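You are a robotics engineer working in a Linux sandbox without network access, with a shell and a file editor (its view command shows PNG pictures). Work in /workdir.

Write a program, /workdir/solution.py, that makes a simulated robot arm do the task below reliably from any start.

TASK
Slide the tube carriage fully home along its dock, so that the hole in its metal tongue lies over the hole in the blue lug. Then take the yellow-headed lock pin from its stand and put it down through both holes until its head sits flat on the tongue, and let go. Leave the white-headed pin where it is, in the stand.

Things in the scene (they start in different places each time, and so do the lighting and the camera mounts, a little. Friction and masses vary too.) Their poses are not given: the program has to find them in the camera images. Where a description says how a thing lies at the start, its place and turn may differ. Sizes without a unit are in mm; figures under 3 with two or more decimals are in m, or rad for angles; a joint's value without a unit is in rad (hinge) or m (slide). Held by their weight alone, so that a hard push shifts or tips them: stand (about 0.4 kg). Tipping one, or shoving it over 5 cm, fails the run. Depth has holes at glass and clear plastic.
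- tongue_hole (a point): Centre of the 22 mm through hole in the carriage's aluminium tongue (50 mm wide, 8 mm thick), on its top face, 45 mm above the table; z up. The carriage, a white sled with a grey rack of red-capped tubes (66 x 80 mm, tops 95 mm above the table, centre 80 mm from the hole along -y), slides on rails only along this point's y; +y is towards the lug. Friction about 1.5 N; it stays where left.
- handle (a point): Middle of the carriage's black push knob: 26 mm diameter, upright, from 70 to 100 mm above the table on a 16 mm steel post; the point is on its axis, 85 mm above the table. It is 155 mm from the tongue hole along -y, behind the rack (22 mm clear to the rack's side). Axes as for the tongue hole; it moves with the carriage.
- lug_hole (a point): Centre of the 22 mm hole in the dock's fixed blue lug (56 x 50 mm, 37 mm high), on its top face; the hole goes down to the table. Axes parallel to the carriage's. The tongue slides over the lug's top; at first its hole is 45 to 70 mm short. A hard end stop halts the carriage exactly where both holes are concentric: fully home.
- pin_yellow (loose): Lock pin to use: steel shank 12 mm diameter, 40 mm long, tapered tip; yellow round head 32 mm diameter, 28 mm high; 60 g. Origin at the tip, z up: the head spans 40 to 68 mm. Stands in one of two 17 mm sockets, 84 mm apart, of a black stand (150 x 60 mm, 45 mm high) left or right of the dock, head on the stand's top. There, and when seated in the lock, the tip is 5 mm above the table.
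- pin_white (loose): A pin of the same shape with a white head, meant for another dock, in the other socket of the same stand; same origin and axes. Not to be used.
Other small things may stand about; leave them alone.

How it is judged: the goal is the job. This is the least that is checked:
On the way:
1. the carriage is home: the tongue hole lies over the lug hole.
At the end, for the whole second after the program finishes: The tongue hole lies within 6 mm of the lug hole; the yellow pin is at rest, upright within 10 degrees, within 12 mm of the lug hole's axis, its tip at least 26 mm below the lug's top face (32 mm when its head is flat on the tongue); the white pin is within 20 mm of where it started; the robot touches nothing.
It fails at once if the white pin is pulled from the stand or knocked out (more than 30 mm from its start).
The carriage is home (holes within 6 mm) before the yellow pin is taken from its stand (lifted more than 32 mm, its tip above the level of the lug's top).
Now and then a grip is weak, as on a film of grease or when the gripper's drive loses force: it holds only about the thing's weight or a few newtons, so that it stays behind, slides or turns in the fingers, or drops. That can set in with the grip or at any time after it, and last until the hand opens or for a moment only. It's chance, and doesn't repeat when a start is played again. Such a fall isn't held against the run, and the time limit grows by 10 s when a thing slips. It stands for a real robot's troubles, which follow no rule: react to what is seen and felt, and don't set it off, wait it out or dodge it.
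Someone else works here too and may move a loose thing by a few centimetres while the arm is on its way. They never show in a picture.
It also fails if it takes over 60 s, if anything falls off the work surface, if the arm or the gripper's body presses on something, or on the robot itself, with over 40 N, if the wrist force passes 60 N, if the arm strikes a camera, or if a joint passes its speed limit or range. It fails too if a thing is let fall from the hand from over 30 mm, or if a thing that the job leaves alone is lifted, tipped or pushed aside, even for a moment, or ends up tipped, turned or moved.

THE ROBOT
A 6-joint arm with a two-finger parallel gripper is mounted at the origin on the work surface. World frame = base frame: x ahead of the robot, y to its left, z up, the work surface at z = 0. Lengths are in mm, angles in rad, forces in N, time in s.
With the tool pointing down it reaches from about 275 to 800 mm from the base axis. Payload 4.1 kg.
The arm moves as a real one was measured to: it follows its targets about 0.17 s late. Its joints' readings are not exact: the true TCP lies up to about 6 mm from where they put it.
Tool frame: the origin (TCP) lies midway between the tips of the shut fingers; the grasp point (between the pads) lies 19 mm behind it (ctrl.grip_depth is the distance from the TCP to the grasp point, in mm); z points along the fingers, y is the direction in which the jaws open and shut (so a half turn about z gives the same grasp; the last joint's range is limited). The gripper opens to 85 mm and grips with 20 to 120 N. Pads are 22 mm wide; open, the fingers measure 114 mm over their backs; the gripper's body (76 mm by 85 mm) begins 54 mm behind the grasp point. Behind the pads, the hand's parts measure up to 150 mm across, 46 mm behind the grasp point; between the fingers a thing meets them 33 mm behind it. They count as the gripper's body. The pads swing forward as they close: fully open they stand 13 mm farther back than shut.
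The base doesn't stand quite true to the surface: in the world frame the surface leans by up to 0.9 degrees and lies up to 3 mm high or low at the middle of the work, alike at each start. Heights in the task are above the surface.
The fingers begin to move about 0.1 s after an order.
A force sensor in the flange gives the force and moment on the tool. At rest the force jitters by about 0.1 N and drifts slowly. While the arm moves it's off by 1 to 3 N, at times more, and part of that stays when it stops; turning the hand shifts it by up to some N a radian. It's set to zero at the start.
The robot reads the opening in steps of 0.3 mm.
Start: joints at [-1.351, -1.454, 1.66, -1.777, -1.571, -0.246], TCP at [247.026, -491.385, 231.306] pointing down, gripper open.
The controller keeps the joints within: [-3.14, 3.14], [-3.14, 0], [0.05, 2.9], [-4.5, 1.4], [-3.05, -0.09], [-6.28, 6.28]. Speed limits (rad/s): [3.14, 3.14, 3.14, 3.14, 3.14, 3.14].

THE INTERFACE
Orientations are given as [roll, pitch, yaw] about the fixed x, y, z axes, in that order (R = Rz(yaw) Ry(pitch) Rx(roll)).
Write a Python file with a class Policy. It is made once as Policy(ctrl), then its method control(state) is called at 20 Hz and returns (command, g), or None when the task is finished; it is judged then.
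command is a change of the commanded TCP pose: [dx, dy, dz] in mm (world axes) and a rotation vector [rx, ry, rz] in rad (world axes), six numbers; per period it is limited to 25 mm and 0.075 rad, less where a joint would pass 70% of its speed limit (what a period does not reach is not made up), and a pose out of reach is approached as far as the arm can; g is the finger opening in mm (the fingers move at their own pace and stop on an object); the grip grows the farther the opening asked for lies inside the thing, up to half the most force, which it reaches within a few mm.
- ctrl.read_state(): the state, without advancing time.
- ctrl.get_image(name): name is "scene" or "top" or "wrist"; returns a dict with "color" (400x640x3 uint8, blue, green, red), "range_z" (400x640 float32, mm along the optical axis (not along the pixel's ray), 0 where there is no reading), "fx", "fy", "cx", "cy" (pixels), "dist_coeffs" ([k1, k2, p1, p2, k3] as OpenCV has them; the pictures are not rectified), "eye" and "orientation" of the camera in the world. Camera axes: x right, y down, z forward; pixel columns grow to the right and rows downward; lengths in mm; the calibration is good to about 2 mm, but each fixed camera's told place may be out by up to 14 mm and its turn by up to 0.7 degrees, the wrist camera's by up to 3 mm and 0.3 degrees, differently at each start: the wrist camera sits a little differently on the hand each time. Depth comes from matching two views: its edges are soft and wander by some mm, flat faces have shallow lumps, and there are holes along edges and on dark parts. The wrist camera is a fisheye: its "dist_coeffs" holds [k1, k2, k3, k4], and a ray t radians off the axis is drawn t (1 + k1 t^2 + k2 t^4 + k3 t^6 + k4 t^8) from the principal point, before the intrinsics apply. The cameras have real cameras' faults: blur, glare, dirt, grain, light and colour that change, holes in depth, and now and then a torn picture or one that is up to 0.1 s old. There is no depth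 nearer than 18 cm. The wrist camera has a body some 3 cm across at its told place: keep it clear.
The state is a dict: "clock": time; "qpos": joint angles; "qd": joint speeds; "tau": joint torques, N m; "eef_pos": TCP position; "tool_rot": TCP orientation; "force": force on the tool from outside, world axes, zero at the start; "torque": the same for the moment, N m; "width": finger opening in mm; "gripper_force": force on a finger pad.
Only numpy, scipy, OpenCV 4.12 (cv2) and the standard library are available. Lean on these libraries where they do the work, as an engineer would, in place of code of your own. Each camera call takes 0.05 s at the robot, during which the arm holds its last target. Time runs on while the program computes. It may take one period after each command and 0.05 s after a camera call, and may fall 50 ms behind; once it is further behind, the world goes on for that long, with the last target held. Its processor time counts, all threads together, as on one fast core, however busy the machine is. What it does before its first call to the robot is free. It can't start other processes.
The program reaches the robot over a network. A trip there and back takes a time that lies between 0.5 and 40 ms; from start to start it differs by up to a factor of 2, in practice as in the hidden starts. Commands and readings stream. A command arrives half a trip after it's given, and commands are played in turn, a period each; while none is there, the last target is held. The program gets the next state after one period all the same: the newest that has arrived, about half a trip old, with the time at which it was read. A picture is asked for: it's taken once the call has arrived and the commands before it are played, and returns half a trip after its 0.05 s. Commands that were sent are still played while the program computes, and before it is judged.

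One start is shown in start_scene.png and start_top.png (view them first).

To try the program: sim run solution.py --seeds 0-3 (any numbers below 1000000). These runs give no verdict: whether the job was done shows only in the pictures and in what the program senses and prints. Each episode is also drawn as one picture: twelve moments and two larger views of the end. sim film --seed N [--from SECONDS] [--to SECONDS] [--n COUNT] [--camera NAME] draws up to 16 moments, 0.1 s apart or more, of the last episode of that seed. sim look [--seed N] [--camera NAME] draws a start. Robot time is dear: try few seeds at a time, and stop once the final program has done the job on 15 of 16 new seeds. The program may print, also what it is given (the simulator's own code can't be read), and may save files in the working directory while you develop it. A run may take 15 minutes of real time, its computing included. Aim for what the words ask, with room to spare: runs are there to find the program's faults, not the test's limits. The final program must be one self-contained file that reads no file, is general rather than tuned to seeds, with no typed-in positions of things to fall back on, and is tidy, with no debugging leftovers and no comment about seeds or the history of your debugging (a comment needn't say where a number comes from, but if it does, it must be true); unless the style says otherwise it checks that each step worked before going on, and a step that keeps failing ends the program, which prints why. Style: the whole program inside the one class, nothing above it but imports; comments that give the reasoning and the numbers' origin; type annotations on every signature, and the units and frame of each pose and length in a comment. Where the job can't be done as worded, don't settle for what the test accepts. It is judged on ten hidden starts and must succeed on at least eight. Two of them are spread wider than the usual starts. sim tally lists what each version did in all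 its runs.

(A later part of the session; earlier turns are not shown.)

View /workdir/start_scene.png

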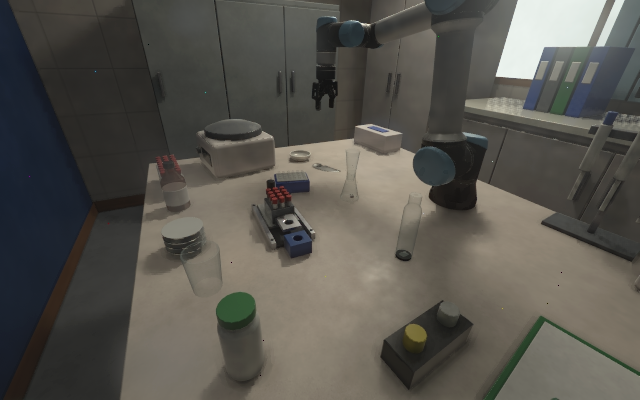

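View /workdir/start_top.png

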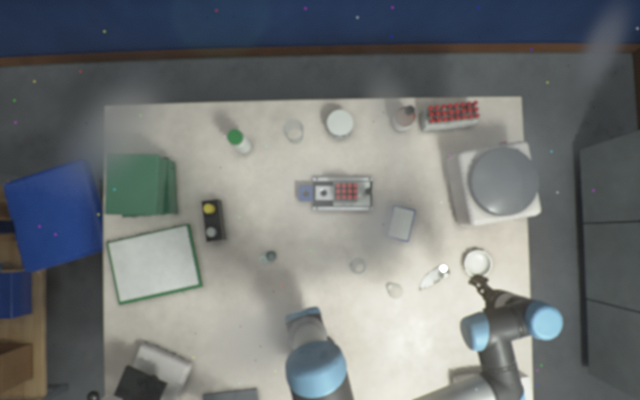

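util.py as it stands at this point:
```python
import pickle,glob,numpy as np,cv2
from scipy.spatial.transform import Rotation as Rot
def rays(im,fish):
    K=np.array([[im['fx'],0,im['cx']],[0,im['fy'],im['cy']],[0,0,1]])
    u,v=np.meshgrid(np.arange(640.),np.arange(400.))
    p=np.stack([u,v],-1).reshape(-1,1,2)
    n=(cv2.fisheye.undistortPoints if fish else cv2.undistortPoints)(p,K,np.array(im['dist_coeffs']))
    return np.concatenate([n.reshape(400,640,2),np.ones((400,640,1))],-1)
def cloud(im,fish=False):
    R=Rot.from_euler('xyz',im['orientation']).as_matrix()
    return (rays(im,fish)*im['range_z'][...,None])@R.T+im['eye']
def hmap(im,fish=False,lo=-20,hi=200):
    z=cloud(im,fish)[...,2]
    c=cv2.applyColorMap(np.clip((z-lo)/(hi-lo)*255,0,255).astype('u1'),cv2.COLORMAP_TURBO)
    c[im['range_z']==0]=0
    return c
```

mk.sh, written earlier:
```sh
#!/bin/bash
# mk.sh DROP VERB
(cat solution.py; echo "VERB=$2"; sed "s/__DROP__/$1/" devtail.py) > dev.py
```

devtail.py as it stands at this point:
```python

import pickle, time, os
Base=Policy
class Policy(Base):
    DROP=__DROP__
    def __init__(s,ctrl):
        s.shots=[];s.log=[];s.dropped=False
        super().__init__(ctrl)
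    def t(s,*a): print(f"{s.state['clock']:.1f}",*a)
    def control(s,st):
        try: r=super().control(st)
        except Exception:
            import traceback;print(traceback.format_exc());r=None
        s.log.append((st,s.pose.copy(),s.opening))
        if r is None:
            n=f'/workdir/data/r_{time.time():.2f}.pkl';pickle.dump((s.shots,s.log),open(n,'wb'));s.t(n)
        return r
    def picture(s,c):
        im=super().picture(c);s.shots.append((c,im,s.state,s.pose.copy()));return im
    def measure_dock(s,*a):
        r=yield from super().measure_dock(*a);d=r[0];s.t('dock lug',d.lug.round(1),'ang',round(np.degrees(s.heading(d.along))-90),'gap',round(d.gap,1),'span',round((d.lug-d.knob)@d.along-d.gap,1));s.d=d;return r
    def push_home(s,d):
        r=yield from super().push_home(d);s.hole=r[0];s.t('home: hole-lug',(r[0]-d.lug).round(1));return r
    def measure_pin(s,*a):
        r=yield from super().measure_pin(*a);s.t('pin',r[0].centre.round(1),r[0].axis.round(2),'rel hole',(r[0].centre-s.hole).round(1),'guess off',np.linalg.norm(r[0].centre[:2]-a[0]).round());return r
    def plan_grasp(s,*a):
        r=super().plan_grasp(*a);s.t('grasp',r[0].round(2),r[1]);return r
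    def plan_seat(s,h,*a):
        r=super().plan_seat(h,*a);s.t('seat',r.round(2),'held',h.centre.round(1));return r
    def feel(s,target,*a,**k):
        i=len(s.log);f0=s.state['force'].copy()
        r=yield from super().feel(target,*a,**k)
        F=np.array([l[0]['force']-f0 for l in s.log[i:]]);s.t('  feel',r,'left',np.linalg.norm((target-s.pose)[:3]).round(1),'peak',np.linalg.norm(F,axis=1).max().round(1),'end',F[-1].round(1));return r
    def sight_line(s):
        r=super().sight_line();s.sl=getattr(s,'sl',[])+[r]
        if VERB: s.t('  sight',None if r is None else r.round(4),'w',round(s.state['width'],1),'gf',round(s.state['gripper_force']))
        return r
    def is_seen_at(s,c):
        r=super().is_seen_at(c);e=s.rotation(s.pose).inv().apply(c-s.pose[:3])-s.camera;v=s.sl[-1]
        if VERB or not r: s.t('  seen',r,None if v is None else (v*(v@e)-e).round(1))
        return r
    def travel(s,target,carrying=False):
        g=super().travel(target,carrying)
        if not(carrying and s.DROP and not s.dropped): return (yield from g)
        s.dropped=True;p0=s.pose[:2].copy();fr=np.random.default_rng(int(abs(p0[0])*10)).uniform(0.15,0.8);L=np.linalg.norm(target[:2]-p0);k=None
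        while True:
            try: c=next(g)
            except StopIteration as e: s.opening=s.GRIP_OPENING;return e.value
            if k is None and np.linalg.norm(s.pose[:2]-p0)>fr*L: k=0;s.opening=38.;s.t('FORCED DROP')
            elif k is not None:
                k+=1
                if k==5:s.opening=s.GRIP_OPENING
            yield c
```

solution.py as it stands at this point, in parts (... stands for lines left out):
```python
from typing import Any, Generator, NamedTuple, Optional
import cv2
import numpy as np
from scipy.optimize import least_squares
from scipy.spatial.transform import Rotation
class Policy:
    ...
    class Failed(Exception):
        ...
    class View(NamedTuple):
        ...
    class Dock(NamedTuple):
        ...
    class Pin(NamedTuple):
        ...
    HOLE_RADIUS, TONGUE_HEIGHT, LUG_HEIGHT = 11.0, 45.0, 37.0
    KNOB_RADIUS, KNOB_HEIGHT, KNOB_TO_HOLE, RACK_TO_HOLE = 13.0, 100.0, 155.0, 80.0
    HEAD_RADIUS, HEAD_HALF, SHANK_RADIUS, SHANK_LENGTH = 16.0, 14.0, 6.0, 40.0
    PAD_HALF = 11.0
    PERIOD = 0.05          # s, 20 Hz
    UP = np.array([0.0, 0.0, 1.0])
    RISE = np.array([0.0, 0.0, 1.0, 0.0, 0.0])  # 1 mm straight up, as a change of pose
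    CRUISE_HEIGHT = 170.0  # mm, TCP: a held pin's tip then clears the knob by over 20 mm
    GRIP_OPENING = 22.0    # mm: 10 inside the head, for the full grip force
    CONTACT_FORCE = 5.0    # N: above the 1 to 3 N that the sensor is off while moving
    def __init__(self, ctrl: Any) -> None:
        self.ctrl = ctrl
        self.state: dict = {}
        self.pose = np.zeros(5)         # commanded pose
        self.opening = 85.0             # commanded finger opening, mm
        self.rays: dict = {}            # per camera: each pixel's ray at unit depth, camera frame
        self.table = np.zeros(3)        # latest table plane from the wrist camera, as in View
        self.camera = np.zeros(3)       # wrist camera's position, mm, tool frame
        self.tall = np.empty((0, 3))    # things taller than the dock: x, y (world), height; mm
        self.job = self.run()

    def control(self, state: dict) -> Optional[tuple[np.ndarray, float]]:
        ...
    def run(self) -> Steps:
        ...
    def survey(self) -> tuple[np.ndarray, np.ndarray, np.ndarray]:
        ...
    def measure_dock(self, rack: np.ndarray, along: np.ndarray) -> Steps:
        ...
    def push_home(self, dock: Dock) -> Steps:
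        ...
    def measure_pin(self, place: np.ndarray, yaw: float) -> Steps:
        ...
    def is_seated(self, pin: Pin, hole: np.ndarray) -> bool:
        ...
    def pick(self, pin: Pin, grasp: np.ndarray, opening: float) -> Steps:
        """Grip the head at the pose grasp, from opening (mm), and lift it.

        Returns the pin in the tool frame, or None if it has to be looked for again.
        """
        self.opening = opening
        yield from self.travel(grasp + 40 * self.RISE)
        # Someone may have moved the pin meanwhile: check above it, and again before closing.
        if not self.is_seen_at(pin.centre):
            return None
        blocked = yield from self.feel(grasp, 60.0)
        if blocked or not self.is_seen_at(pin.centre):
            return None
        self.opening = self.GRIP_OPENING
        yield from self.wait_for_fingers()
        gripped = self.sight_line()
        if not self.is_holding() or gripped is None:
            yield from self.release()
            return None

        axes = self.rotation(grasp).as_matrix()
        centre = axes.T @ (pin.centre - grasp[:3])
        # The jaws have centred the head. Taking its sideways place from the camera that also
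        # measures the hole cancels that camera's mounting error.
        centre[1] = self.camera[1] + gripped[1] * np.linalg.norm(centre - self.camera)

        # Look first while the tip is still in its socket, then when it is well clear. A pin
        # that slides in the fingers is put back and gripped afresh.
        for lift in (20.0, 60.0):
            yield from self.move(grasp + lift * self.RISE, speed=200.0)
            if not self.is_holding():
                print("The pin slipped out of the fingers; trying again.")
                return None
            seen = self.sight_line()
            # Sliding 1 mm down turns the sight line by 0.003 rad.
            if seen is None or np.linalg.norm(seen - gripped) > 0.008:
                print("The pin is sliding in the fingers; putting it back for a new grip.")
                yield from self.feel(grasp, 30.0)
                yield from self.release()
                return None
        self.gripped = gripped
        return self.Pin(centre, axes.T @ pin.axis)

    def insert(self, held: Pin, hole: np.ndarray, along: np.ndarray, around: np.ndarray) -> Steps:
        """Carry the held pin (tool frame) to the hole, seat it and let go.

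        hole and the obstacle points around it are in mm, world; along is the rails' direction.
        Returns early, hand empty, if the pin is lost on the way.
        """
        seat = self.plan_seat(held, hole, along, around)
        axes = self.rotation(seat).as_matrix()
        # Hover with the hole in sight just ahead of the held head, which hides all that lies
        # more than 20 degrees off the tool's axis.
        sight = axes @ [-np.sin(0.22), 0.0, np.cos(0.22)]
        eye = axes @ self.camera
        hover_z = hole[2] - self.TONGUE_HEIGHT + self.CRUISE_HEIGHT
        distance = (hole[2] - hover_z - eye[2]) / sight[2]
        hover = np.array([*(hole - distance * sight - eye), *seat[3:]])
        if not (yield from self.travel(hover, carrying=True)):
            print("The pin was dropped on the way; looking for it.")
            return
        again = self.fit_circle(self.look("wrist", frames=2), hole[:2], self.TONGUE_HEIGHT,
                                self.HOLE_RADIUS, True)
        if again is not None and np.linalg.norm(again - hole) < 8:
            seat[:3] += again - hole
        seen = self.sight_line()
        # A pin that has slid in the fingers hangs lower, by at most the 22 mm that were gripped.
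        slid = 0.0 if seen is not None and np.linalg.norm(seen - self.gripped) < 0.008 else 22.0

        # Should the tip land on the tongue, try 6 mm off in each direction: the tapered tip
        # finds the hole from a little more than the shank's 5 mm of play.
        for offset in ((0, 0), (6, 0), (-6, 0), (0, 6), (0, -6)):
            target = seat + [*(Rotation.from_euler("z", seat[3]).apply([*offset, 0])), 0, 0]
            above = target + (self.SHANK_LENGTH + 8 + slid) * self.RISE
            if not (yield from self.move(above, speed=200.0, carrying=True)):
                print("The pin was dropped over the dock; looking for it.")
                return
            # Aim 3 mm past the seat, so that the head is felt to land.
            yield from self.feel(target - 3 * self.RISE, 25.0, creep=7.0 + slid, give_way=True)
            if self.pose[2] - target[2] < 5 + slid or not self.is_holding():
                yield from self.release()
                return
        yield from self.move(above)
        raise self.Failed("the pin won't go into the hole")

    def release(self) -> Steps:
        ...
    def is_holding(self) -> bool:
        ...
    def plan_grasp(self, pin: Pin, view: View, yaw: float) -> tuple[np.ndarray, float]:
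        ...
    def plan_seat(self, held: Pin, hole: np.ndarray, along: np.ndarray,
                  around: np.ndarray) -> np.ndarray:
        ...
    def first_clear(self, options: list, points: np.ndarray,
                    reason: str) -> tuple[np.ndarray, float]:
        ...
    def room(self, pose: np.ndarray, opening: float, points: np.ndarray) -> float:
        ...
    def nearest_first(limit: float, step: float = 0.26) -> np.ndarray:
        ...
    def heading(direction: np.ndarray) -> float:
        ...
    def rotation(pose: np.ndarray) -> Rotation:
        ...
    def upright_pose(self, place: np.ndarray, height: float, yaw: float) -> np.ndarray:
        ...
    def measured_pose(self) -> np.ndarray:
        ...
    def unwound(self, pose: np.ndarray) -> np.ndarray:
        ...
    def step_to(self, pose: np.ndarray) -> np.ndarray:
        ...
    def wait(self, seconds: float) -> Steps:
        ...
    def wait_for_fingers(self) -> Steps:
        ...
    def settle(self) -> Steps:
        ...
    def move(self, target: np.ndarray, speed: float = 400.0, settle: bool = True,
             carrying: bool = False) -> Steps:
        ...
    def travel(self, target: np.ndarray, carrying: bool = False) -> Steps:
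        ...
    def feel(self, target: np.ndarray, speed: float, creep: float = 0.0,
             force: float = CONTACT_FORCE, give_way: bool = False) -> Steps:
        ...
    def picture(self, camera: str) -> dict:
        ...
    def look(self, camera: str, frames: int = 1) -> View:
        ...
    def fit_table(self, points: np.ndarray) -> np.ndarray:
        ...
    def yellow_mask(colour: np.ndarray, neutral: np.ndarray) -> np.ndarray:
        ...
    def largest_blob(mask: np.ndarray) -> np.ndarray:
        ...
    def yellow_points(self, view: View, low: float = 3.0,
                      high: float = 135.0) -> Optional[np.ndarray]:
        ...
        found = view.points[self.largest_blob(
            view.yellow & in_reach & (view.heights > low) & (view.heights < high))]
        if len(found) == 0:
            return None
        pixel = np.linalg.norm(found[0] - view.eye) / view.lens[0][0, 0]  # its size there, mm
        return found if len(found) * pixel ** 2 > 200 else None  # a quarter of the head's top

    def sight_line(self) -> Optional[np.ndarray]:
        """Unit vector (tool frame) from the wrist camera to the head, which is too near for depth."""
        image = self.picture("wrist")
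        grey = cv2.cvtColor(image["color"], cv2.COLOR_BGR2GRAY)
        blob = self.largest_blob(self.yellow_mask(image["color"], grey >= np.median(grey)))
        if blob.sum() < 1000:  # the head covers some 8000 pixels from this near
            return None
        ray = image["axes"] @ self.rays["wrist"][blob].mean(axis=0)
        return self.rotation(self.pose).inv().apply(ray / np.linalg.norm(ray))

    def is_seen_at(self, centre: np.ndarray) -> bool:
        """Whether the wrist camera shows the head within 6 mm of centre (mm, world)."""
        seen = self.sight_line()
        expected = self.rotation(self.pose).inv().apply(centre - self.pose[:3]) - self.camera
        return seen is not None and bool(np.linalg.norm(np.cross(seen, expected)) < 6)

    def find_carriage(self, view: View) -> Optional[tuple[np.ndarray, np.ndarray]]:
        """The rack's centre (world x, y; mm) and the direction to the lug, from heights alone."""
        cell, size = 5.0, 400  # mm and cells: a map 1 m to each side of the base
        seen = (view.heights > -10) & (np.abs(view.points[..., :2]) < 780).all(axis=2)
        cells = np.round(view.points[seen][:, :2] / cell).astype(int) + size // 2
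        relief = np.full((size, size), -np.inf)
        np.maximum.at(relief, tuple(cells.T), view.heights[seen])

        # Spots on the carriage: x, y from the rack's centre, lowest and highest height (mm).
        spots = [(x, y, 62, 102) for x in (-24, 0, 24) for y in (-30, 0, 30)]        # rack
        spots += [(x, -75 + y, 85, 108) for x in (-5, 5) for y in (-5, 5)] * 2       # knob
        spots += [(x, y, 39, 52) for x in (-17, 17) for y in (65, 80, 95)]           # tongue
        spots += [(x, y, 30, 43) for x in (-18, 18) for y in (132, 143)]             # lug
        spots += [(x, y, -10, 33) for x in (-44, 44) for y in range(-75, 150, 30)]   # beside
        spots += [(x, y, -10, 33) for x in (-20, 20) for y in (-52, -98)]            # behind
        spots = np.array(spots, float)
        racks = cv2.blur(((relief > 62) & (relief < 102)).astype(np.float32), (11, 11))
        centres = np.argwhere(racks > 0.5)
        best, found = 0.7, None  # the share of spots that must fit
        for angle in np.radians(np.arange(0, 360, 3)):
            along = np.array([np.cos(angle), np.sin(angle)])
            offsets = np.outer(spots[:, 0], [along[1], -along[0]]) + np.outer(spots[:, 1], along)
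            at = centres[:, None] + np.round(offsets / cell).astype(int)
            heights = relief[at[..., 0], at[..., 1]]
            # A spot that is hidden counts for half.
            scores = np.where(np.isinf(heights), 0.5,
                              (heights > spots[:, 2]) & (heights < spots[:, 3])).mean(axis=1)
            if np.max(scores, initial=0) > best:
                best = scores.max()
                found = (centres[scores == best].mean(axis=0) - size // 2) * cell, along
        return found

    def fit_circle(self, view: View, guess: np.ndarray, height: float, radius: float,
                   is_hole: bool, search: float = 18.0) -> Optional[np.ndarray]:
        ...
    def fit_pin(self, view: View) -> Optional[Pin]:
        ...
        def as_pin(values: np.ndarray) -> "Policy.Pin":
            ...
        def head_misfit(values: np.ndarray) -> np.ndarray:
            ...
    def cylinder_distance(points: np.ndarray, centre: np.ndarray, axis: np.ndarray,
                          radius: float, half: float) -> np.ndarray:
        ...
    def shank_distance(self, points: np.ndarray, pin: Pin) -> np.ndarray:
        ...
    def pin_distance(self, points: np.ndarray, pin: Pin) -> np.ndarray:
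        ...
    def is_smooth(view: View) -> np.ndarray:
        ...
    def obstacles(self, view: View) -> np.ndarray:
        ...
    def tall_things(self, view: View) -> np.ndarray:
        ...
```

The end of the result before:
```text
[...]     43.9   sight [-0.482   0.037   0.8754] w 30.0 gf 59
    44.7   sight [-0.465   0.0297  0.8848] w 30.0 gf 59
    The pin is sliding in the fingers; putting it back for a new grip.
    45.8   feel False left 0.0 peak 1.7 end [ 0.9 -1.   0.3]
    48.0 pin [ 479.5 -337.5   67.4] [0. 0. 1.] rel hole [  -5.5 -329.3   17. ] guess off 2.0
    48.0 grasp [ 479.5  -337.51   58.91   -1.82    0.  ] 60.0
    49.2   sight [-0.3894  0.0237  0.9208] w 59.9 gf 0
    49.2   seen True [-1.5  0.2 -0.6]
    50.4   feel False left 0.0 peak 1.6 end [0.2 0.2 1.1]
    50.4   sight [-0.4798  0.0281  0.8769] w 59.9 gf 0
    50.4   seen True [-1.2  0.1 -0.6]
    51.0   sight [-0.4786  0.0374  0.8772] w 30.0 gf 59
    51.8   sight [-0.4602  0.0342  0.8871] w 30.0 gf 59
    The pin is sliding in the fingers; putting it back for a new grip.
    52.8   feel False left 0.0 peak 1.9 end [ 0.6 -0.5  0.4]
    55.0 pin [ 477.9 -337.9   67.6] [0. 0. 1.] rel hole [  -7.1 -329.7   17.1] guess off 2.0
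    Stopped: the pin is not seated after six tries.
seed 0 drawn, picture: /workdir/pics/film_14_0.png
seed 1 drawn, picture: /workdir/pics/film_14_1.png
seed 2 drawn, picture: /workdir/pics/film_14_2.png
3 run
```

```bash
cd /workdir; cat > t4.py <<'E'
from util import *
from solution import Policy
import sys
S,L=pickle.load(open(sys.argv[1],'rb'))
T=[]
for c,im,st,pose in S:
    if c=='wrist' and st['width']<62 and st['clock']>13:
        g=cv2.cvtColor(im['color'],cv2.COLOR_BGR2GRAY);m=Policy.yellow_mask(im['color'],g>=np.median(g))
        a=im['color'].copy();b=a.copy();b[m]=(255,0,255)
        T.append(np.vstack([cv2.resize(cv2.convertScaleAbs(x[120:,200:460],alpha=1.5),None,fx=1.2,fy=1.2) for x in (a,b)]))
cv2.imwrite('pics/a.png',np.hstack(T[:8]))
for st,p,o in L:
    if 8.0<st['clock']<9.0 or 28.3<st['clock']<29.1: print(round(st['clock'],2),(p[:3]-st['eef_pos']).round(2),st['eef_pos'].round(2),st['force'].round(1))
E
python3 t4.py data/r_1799214093.79.pkl; ls -la data; ulimit -f
```

View /workdir/pics/a.png

```bash
cd /workdir; sim film --seed 2 --from 15 --to 17 --n 8 --camera wrist
```

```text
8.04 [-0.45  1.91  0.09] [575.42  34.95  90.12] [ 0.1 -2.7 -1. ]
8.09 [-0.44  1.87  0.09] [575.31  35.37  90.12] [ 0.1 -2.1 -0.8]
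8.14 [-0.44  1.85  0.08] [575.2   35.78  90.13] [ 0.4 -1.8 -0.6]
8.19 [-0.43  1.85  0.08] [575.09  36.17  90.13] [ 0.2 -1.5 -1. ]
8.24 [-0.43  1.84  0.08] [574.98  36.57  90.13] [-0.2 -1.6 -1.2]
8.29 [-0.43  1.84  0.09] [574.88  36.96  90.12] [-0.4 -1.9 -0.7]
8.34 [-0.43  1.83  0.09] [574.77  37.35  90.12] [ 0.4 -2.5 -1.2]
8.39 [-0.43  1.83  0.09] [574.67  37.74  90.12] [-0.1 -2.2 -1.1]
8.44 [-0.43  1.83  0.09] [574.56  38.12  90.12] [-0.5 -1.8 -1.5]
8.49 [-0.43  1.83  0.09] [574.45  38.51  90.12] [ 0.  -1.9 -1.3]
8.54 [-0.43  1.83  0.09] [574.35  38.89  90.12] [-0.5 -1.8 -1.4]
8.59 [-0.42  1.83  0.09] [574.24  39.28  90.12] [-0.3 -1.9 -1.3]
8.64 [-0.43  1.84  0.09] [574.14  39.65  90.12] [-0.1 -3.6 -1.7]
8.69 [-0.5   2.12  0.07] [574.1   39.76  90.14] [ 1.2 -6.6 -2.9]
8.74 [0.08 0.02 0.05] [574.07  39.85  90.16] [ 2.4 -9.2 -3.6]
8.79 [ 0.11 -0.06  0.03] [574.04  39.93  90.18] [  3.4 -11.1  -4.4]
8.84 [0.09 0.04 0.03] [574.06  39.83  90.18] [  3.  -10.2  -4. ]
8.89 [0.06 0.17 0.06] [574.09  39.7   90.16] [ 1.7 -7.5 -2.8]
8.94 [0.03 0.25 0.07] [574.12  39.62  90.14] [ 0.5 -5.6 -2.1]
8.99 [0.02 0.29 0.08] [574.13  39.59  90.13] [ 0.3 -4.  -2. ]
28.34 [ 0.04  0.   -1.66] [526.04 212.47  60.13] [ 0.4 -0.4 -0.5]
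28.39 [ 0.04  0.   -1.67] [526.04 212.47  59.73] [ 0.4 -1.  -0.2]
28.44 [ 0.04  0.   -1.67] [526.04 212.47  59.33] [-0.  -0.9 -0.2]
28.49 [ 0.04  0.   -1.67] [526.04 212.47  58.93] [-0.1 -0.9  0.1]
28.54 [ 0.03  0.   -1.67] [526.05 212.47  58.54] [-0.5 -1.1 -0.3]
28.59 [ 0.04  0.   -1.67] [526.04 212.47  58.13] [-0.3 -0.4 -0.2]
28.64 [ 0.04  0.   -1.67] [526.04 212.47  57.73] [-0.2 -0.8 -0.6]
28.69 [ 0.03  0.   -1.67] [526.05 212.47  57.33] [-0.6 -0.4 -0.7]
28.74 [ 0.04  0.   -1.67] [526.04 212.47  56.93] [-1.  -0.4  1.6]
28.79 [-0.17 -0.02  0.  ] [526.25 212.49  56.78] [-1.2 -0.7  6.9]
28.84 [-0.39 -0.06  0.09] [526.47 212.53  56.69] [-2.2 -0.6 10.6]
28.89 [-0.49 -0.08  0.07] [526.57 212.55  56.72] [-1.7 -0.2  8.9]
28.94 [-0.44 -0.08 -0.03] [526.52 212.55  56.81] [0.4 0.2 3.8]
28.99 [-0.32 -0.06 -0.06] [526.4  212.54  56.85] [0.1 0.4 2.5]
29.04 [-0.24 -0.05 -0.09] [526.32 212.52  56.87] [0.1 0.4 1.8]
29.09 [-0.19 -0.04 -0.11] [526.27 212.51  56.89] [0.3 0.5 1.5]
total 284136
drwxr-xr-x 2 agent agent     4096 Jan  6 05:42 .
drwxr-xr-x 4 agent agent     4096 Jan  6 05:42 ..
-rw-r--r-- 1 agent agent 34412882 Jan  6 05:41 r_1799214093.79.pkl
-rw-r--r-- 1 agent agent 67108864 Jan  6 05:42 r_1799214130.92.pkl
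-rw-r--r-- 1 agent agent 67108864 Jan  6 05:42 r_1799214134.93.pkl
-rw-r--r-- 1 agent agent  7170161 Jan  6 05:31 s0_1799213465.275.pkl
-rw-r--r-- 1 agent agent  7170161 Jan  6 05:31 s0_1799213465.341.pkl
-rw-r--r-- 1 agent agent  7170161 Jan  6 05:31 s0_1799213465.762.pkl
-rw-r--r-- 1 agent agent  7170161 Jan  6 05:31 s0_1799213466.210.pkl
-rw-r--r-- 1 agent agent  7170161 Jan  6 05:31 s0_1799213470.691.pkl
-rw-r--r-- 1 agent agent  7170161 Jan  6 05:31 s0_1799213470.952.pkl
-rw-r--r-- 1 agent agent  7170161 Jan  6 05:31 s0_1799213471.461.pkl
-rw-r--r-- 1 agent agent  7170161 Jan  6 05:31 s0_1799213471.885.pkl
-rw-r--r-- 1 agent agent 21646523 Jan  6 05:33 s1_1799213616.808.pkl
-rw-r--r-- 1 agent agent 21644852 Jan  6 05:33 s1_1799213617.109.pkl
-rw-r--r-- 1 agent agent 21640944 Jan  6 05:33 s1_1799213617.156.pkl
unlimited
```

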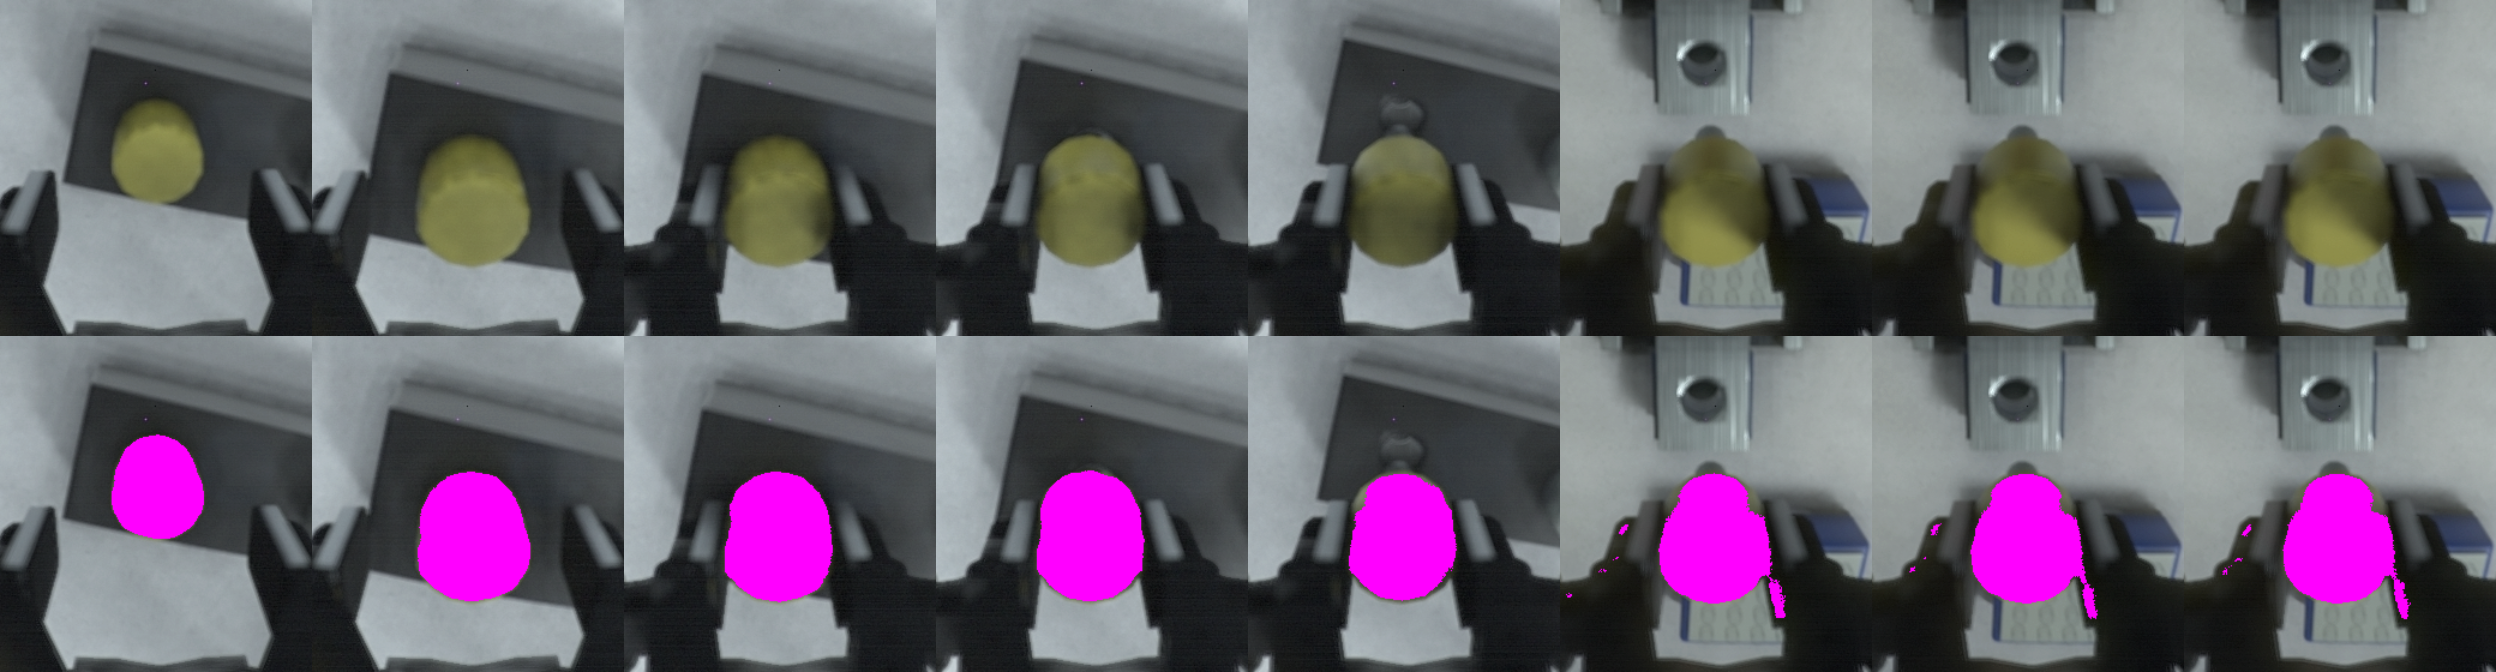

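```text
picture: /workdir/pics/part_0_2.png
```

View /workdir/pics/part_0_2.png

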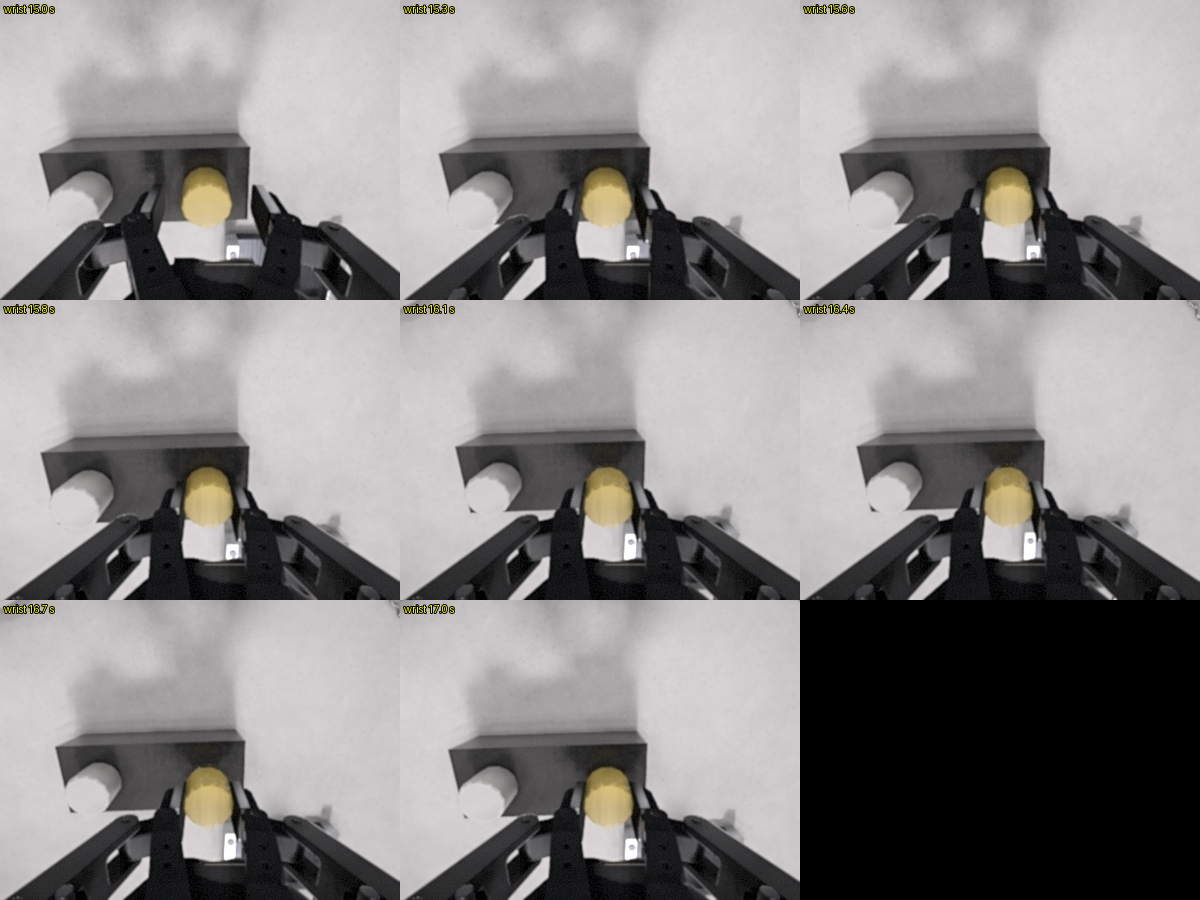

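```bash
cd /workdir; rm data/r_*; python3 - <<'E'
s=open('solution.py').read()
def rep(a,b):
    global s
    assert s.count(a)==1,a
    s=s.replace(a,b)
i=s.index('    def sight_line(');j=s.index('    def find_carriage(')
s=s[:i]+'''    def sight_line(self) -> Optional[np.ndarray]:
        """Unit vector (tool frame) from the wrist camera to the middle of the head's far edge.

        This near there is no depth, and glare and shadow eat into the head's outline, but the
        far edge of its flat top stays sharp.
        """
        image = self.picture("wrist")
        grey = cv2.cvtColor(image["color"], cv2.COLOR_BGR2GRAY)
        mask = self.yellow_mask(image["color"], grey >= np.median(grey)).astype(np.uint8)
        # The head is some 90 pixels wide; its reflections on the fingers are slivers.
        mask = cv2.morphologyEx(mask, cv2.MORPH_OPEN, cv2.getStructuringElement(cv2.MORPH_ELLIPSE, (25, 25)))
        rows, columns = np.nonzero(self.largest_blob(mask > 0))
        if len(rows) == 0:
            return None
        column = round(columns[rows > rows.max() - 20].mean())
        ray = image["axes"] @ self.rays["wrist"][rows.max(), column]
        return self.rotation(self.pose).inv().apply(ray / np.linalg.norm(ray))

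    def far_edge(self, pin: Pin) -> np.ndarray:
        """From the wrist camera to where sight_line should end (mm, tool frame), for a world pin."""
        to_tool = self.rotation(self.pose).inv()
        centre, axis = to_tool.apply(pin.centre - self.pose[:3]) - self.camera, to_tool.apply(pin.axis)
        across = np.cross(axis, [0.0, 1.0, 0.0])
        corners = np.array([centre + self.HEAD_HALF * end * axis + self.HEAD_RADIUS * side * across
                            for end in (1, -1) for side in (1, -1)])
        return corners[np.argmin(corners[:, 0] / corners[:, 2])]

    def is_seen_at(self, pin: Pin) -> bool:
        """Whether the wrist camera shows the head within 6 mm of where pin (world) has it."""
        seen = self.sight_line()
        return seen is not None and bool(np.linalg.norm(np.cross(seen, self.far_edge(pin))) < 6)

    def has_slid(self) -> bool:
        """Whether the head has moved in the fingers by 3 mm or more since it was gripped."""
        seen = self.sight_line()
        # Each mm turns the sight line by 0.004 rad.
        return seen is None or bool(np.linalg.norm((seen - self.gripped)[[0, 2]]) > 0.012)

'''+s[j:]
rep("if not self.is_seen_at(pin.centre):","if not self.is_seen_at(pin):")
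rep("blocked or not self.is_seen_at(pin.centre):","blocked or not self.is_seen_at(pin):")
rep('''        gripped = self.sight_line()
        if not self.is_holding() or gripped is None:''','''        self.gripped = self.sight_line()
        if not self.is_holding() or self.gripped is None:''')
rep("gripped[1] * np.linalg.norm(centre - self.camera)","self.gripped[1] * np.linalg.norm(self.far_edge(pin))")
rep('''            seen = self.sight_line()
            # Sliding 1 mm down turns the sight line by 0.003 rad.
            if seen is None or np.linalg.norm(seen - gripped) > 0.008:''','''            if self.has_slid():''')
rep("        self.gripped = gripped\n","")
rep('''        seen = self.sight_line()
        # A pin that has''','''        # A pin that has''')
rep("slid = 0.0 if seen is not None and np.linalg.norm(seen - self.gripped) < 0.008 else 22.0","slid = 22.0 if self.has_slid() else 0.0")
rep("        self.job = self.run()","        self.gripped: Optional[np.ndarray] = None  # sight_line() when the pin was gripped\n        self.job = self.run()")
open('solution.py','w').write(s)
s=open('devtail.py').read()
rep("e=s.rotation(s.pose).inv().apply(c-s.pose[:3])-s.camera","e=s.far_edge(c)")
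rep("pickle.dump((s.shots,s.log),open(n,'wb'))","pickle.dump(([(c,{**im,'color':cv2.imencode('.png',im['color'])[1],'range_z':cv2.imencode('.png',(im['range_z']*10).astype('u2'))[1]},st,p) for c,im,st,p in s.shots],s.log),open(n,'wb'))")
rep("import pickle, time, os","import pickle, time, os\nnp.set_printoptions(suppress=True)")
open('devtail.py','w').write(s)
E
cat >> util.py <<'E'
def load(f):
    S,L=pickle.load(open(f,'rb'))
    for c,im,st,p in S:
        im['color']=cv2.imdecode(im['color'],-1);im['range_z']=cv2.imdecode(im['range_z'],-1).astype('f4')/10
    return S,L
E
./mk.sh 0 1; sim run dev.py --seeds 0,2,3,4
```

```text
seed 0: ran (28.92 s, 0.25 s of it while the program computed)
  peaks (forces smoothed over 0.04 s; joint_speed as a share of its limit): {'wrist_N': 13.94, 'joint_speed': 0.43}
  printed:
    3.0 dock lug [583.8 153.5  43.3] ang -17 gap 66.6 span 153.8
    6.0   feel False left 0.0 peak 2.1 end [ 0.6 -0.5  0.7]
    8.9   feel True left 9.2 peak 12.5 end [-2.7 -3.5 -0.4]
    11.6 home: hole-lug [0.  1.  8.2]
    13.9 pin [ 435.  -201.1   66.2] [0. 0. 1.] rel hole [-148.9 -355.6   14.6] guess off 7.0
    13.9 grasp [ 434.98 -201.07   57.7    -1.87    0.  ] 60.0
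    15.2   sight [-0.4832  0.0068  0.8755] w 59.9 gf 0
    15.2   seen True [-0.4 -3.  -0.2]
    16.4   feel False left 0.0 peak 2.0 end [-0.3 -0.1 -0.2]
    16.4   sight [-0.5804 -0.0072  0.8143] w 59.9 gf 0
    16.4   seen True [ 1.5 -5.3  1. ]
    17.0   sight [-0.578   0.0107  0.8159] w 30.0 gf 59
    17.8   sight [-0.5803  0.028   0.8139] w 30.0 gf 59
    18.9   sight [-0.5704  0.0374  0.8205] w 29.6 gf 61
    18.9 seat [581.33 155.28  57.06  -1.87  -0.  ] held [ 0.  -2.6 -8.5]
    21.5   sight [-0.5741  0.0398  0.8178] w 29.6 gf 61
    25.1   feel True left 7.5 peak 16.5 end [-0.   0.5  3.5]
    27.3 pin [579.8 155.9  65.6] [0. 0. 1.] rel hole [-4.   1.4 14.1] guess off 2.0
    Done: the carriage is home and the yellow pin is seated.
    27.3 /workdir/data/r_1799214218.01.pkl
seed 2: ran (49.81 s, 0.52 s of it while the program computed)
  peaks (forces smoothed over 0.04 s; joint_speed as a share of its limit): {'wrist_N': 14.15, 'joint_speed': 0.45}
  printed:
    2.3 dock lug [484.   -9.7  42.2] ang -14 gap 56.8 span 152.1
    5.3   feel False left 0.0 peak 1.8 end [-0.5  0.1 -0.6]
    7.8   feel True left 10.6 peak 15.4 end [-1.4 -4.8 -3. ]
    10.5 home: hole-lug [1.  1.5 8.2]
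    12.5 pin [ 486.4 -339.4   67.7] [0. 0. 1.] rel hole [   1.4 -331.2   17.3] guess off 4.0
    12.5 grasp [ 486.42 -339.35   59.2    -1.82    0.  ] 60.0
    13.8   sight [-0.4727  0.0211  0.881 ] w 59.9 gf 0
    13.8   seen True [ 1.5 -0.4  0.8]
    15.0   feel False left 0.0 peak 1.7 end [-1.4 -0.  -0.1]
    15.0   sight [-0.5548 -0.0048  0.8319] w 59.9 gf 0
    15.0   seen False [ 5.4 -4.9  3.6]
    16.5 pin [ 486.1 -339.5   67.6] [0. 0. 1.] rel hole [   1.1 -331.3   17.2] guess off 0.0
    16.5 grasp [ 486.13 -339.52   59.08   -1.82    0.  ] 60.0
    17.7   sight [-0.4748  0.0211  0.8799] w 59.9 gf 0
    17.7   seen True [ 1.1 -0.4  0.6]
    18.9   feel False left 0.0 peak 1.4 end [-0.1  0.8  0.5]
    18.9   sight [-0.5588 -0.0048  0.8293] w 59.9 gf 0
    18.9   seen False [ 4.8 -4.9  3.2]
    20.4 pin [ 486.8 -339.3   67.6] [0. 0. 1.] rel hole [   1.8 -331.1   17.1] guess off 1.0
    20.4 grasp [ 486.75 -339.25   59.06   -1.82    0.  ] 60.0
    21.7   sight [-0.4726  0.0234  0.8809] w 59.9 gf 0
    21.7   seen True [1.5 0.1 0.8]
    22.8   feel False left 0.0 peak 1.9 end [-0.5 -0.2  0.3]
    22.8   sight [-0.5803  0.028   0.8139] w 59.9 gf 0
    22.8   seen True [ 1.5 -0.1  1. ]
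    23.4   sight [-0.5797  0.0366  0.814 ] w 30.0 gf 60
    24.3   sight [-0.5488  0.0069  0.8359] w 30.0 gf 59
    The pin is sliding in the fingers; putting it back for a new grip.
    25.3   feel False left 0.0 peak 1.6 end [-0.1 -0.5  0. ]
    27.4 pin [ 485.6 -339.2   67.5] [0. 0. 1.] rel hole [   0.6 -331.    17.1] guess off 1.0
    27.4 grasp [ 485.63 -339.16   59.03   -1.82    0.  ] 60.0
    28.7   sight [-0.4726  0.0234  0.8809] w 59.9 gf 0
    28.7   seen True [1.5 0.1 0.8]
    29.9   feel False left 0.0 peak 1.7 end [-1.   0.7 -0.6]
    29.9   sight [-0.5548 -0.0025  0.8319] w 59.9 gf 0
    29.9   seen False [ 5.4 -4.6  3.6]
    31.4 pin [ 484.4 -338.9   67.5] [0. 0. 1.] rel hole [  -0.5 -330.7   17.1] guess off 1.0
    31.4 grasp [ 484.44 -338.93   59.04   -1.82    0.  ] 60.0
    32.7   sight [-0.4727  0.0163  0.8811] w 59.9 gf 0
    32.7   seen True [ 1.5 -1.2  0.8]
    33.8   feel False left 0.0 peak 2.0 end [1.4 0.3 0.4]
    33.8   sight [-0.5804  0.021   0.8141] w 59.9 gf 0
    33.8   seen True [ 1.4 -1.1  1.1]
    34.4   sight [-0.5523  0.006   0.8336] w 30.0 gf 60
    35.3   sight [-0.5528  0.0069  0.8333] w 30.0 gf 59
    36.3   sight [-0.5327  0.0187  0.8461] w 30.0 gf 59
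    The pin is sliding in the fingers; putting it back for a new grip.
    38.6   feel False left 0.0 peak 1.9 end [ 1.3 -0.2  1.1]
    40.8 pin [ 483.4 -338.9   67.5] [0. 0. 1.] rel hole [  -1.6 -330.7   17.1] guess off 1.0
    40.8 grasp [ 483.36 -338.91   58.99   -1.82    0.  ] 60.0
    42.1   sight [-0.4748  0.0234  0.8798] w 59.9 gf 0
    42.1   seen True [1.1 0.1 0.6]
    43.3   feel False left 0.0 peak 1.7 end [ 0.6 -0.9 -0.6]
    43.3   sight [-0.5822  0.0303  0.8124] w 59.9 gf 0
    43.3   seen True [1.2 0.3 0.8]
    43.8   sight [-0.5815  0.0363  0.8127] w 30.0 gf 59
    44.7   sight [-0.5488  0.0045  0.8359] w 30.0 gf 59
    The pin is sliding in the fingers; putting it back for a new grip.
    45.7   feel False left 0.0 peak 1.9 end [ 1.2 -1.1  0.5]
    47.9 pin [ 482.  -338.7   67.6] [0. 0. 1.] rel hole [  -2.9 -330.5   17.1] guess off 1.0
    Stopped: the pin is not seated after six tries.
    47.9 /workdir/data/r_1799214247.00.pkl
seed 3: ran (28.74 s, 0.28 s of it while the program computed)
  peaks (forces smoothed over 0.04 s; joint_speed as a share of its limit): {'wrist_N': 13.49, 'joint_speed': 0.35}
  printed:
    2.7 dock lug [550.9  30.8  44.3] ang 3 gap 45.0 span 152.5
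    5.7   feel False left 0.0 peak 2.0 end [ 1.2 -0.  -1.2]
    8.2   feel True left 7.9 peak 14.3 end [ 1.1 -4.8 -3.3]
    10.9 home: hole-lug [1.  1.  8.1]
    13.2 pin [ 529.9 -369.2   69.9] [0. 0. 1.] rel hole [ -22.1 -401.    17.5] guess off 4.0
    13.2 grasp [ 529.87 -369.18   61.36   -1.52    0.  ] 60.0
    14.5   sight [-0.481   0.0258  0.8763] w 59.9 gf 0
    14.5   seen True [-0.   0.5 -0. ]
    15.7   feel False left 0.0 peak 1.8 end [1.  0.7 1. ]
    15.7   sight [-0.5861  0.035   0.8095] w 59.9 gf 0
    15.7   seen True [0.6 1.  0.4]
    16.3   sight [-0.5854  0.0391  0.8098] w 30.0 gf 60
    17.1   sight [-0.5841  0.0373  0.8108] w 30.0 gf 59
    18.1   sight [-0.5841  0.0373  0.8108] w 30.0 gf 59
    18.1 seat [553.52  31.9   57.88  -1.52  -0.  ] held [ 0.   1.6 -8.5]
    20.8   sight [-0.5841  0.035   0.8109] w 30.0 gf 59
    24.9   feel True left 3.4 peak 12.5 end [ 0.  -0.4  2.4]
    27.1 pin [552.2  31.4  66.4] [0. 0. 1.] rel hole [ 0.3 -0.4 14.1] guess off 1.0
    Done: the carriage is home and the yellow pin is seated.
    27.1 /workdir/data/r_1799214221.81.pkl
seed 4: ran (31.26 s, 0.28 s of it while the program computed)
  peaks (forces smoothed over 0.04 s; joint_speed as a share of its limit): {'wrist_N': 10.45, 'joint_speed': 0.39}
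  printed:
    2.8 dock lug [679.6  -3.4  42.4] ang -15 gap 47.1 span 153.1
    5.8   feel False left 0.0 peak 1.4 end [-0.1 -0.1 -0. ]
    8.2   feel True left 9.1 peak 11.2 end [-1.3 -3.3 -1.9]
    11.4 home: hole-lug [-0.5 -0.5  8.1]
    14.6 pin [ 459.2 -377.5   65.2] [0. 0. 1.] rel hole [-219.9 -373.6   14.6] guess off 7.0
    14.6 grasp [ 459.24 -377.52   56.66   -1.83    0.  ] 60.0
    16.0   sight [-0.4789  0.0258  0.8775] w 59.9 gf 0
    16.0   seen True [0.3 0.5 0.2]
    17.1   feel False left 0.0 peak 1.4 end [-0.   0.5 -0.1]
    17.1   sight [-0.5842  0.0327  0.811 ] w 59.9 gf 0
    17.1   seen True [0.9 0.6 0.6]
    17.7   sight [-0.5836  0.0367  0.8112] w 30.3 gf 60
    18.6   sight [-0.5841  0.035   0.8109] w 30.3 gf 59
    19.6   sight [-0.5841  0.035   0.8109] w 30.3 gf 59
    19.6 seat [680.34  -4.19  56.08  -1.83  -0.  ] held [ 0.   1.2 -8.5]
    22.9   sight [-0.584  0.035  0.811] w 30.3 gf 59
    27.0   feel True left 3.6 peak 10.7 end [-0.1  0.9  1.7]
    29.6 pin [679.5  -3.8  64.7] [0. 0. 1.] rel hole [ 0.4  0.1 14.2] guess off 1.0
    Done: the carriage is home and the yellow pin is seated.
    29.6 /workdir/data/r_1799214223.58.pkl
seed 0 drawn, picture: /workdir/pics/film_18_0.png
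seed 2 drawn, picture: /workdir/pics/film_18_2.png
seed 3 drawn, picture: /workdir/pics/film_18_3.png
seed 4 drawn, picture: /workdir/pics/film_18_4.png
4 run
```

```bash
cd /workdir; cat > t4.py <<'E'
from util import *
from solution import Policy
import sys
rows=[]
for f in sys.argv[1:]:
  S,L=load(f)
  T=[]
  for c,im,st,pose in S:
    if c=='wrist' and st['width']<62 and st['clock']>13:
        g=cv2.cvtColor(im['color'],cv2.COLOR_BGR2GRAY);m=Policy.yellow_mask(im['color'],g>=np.median(g))
        a=im['color'].copy();b=a.copy();b[m]=(255,0,255)
        T.append(np.vstack([x[150:,220:440] for x in (a,b)]))
  rows.append(np.hstack((T*2)[:9]))
cv2.imwrite('pics/a.png',np.vstack(rows))
E
python3 t4.py data/r_1799214218.01.pkl data/r_1799214247.00.pkl
```

View /workdir/pics/a.png

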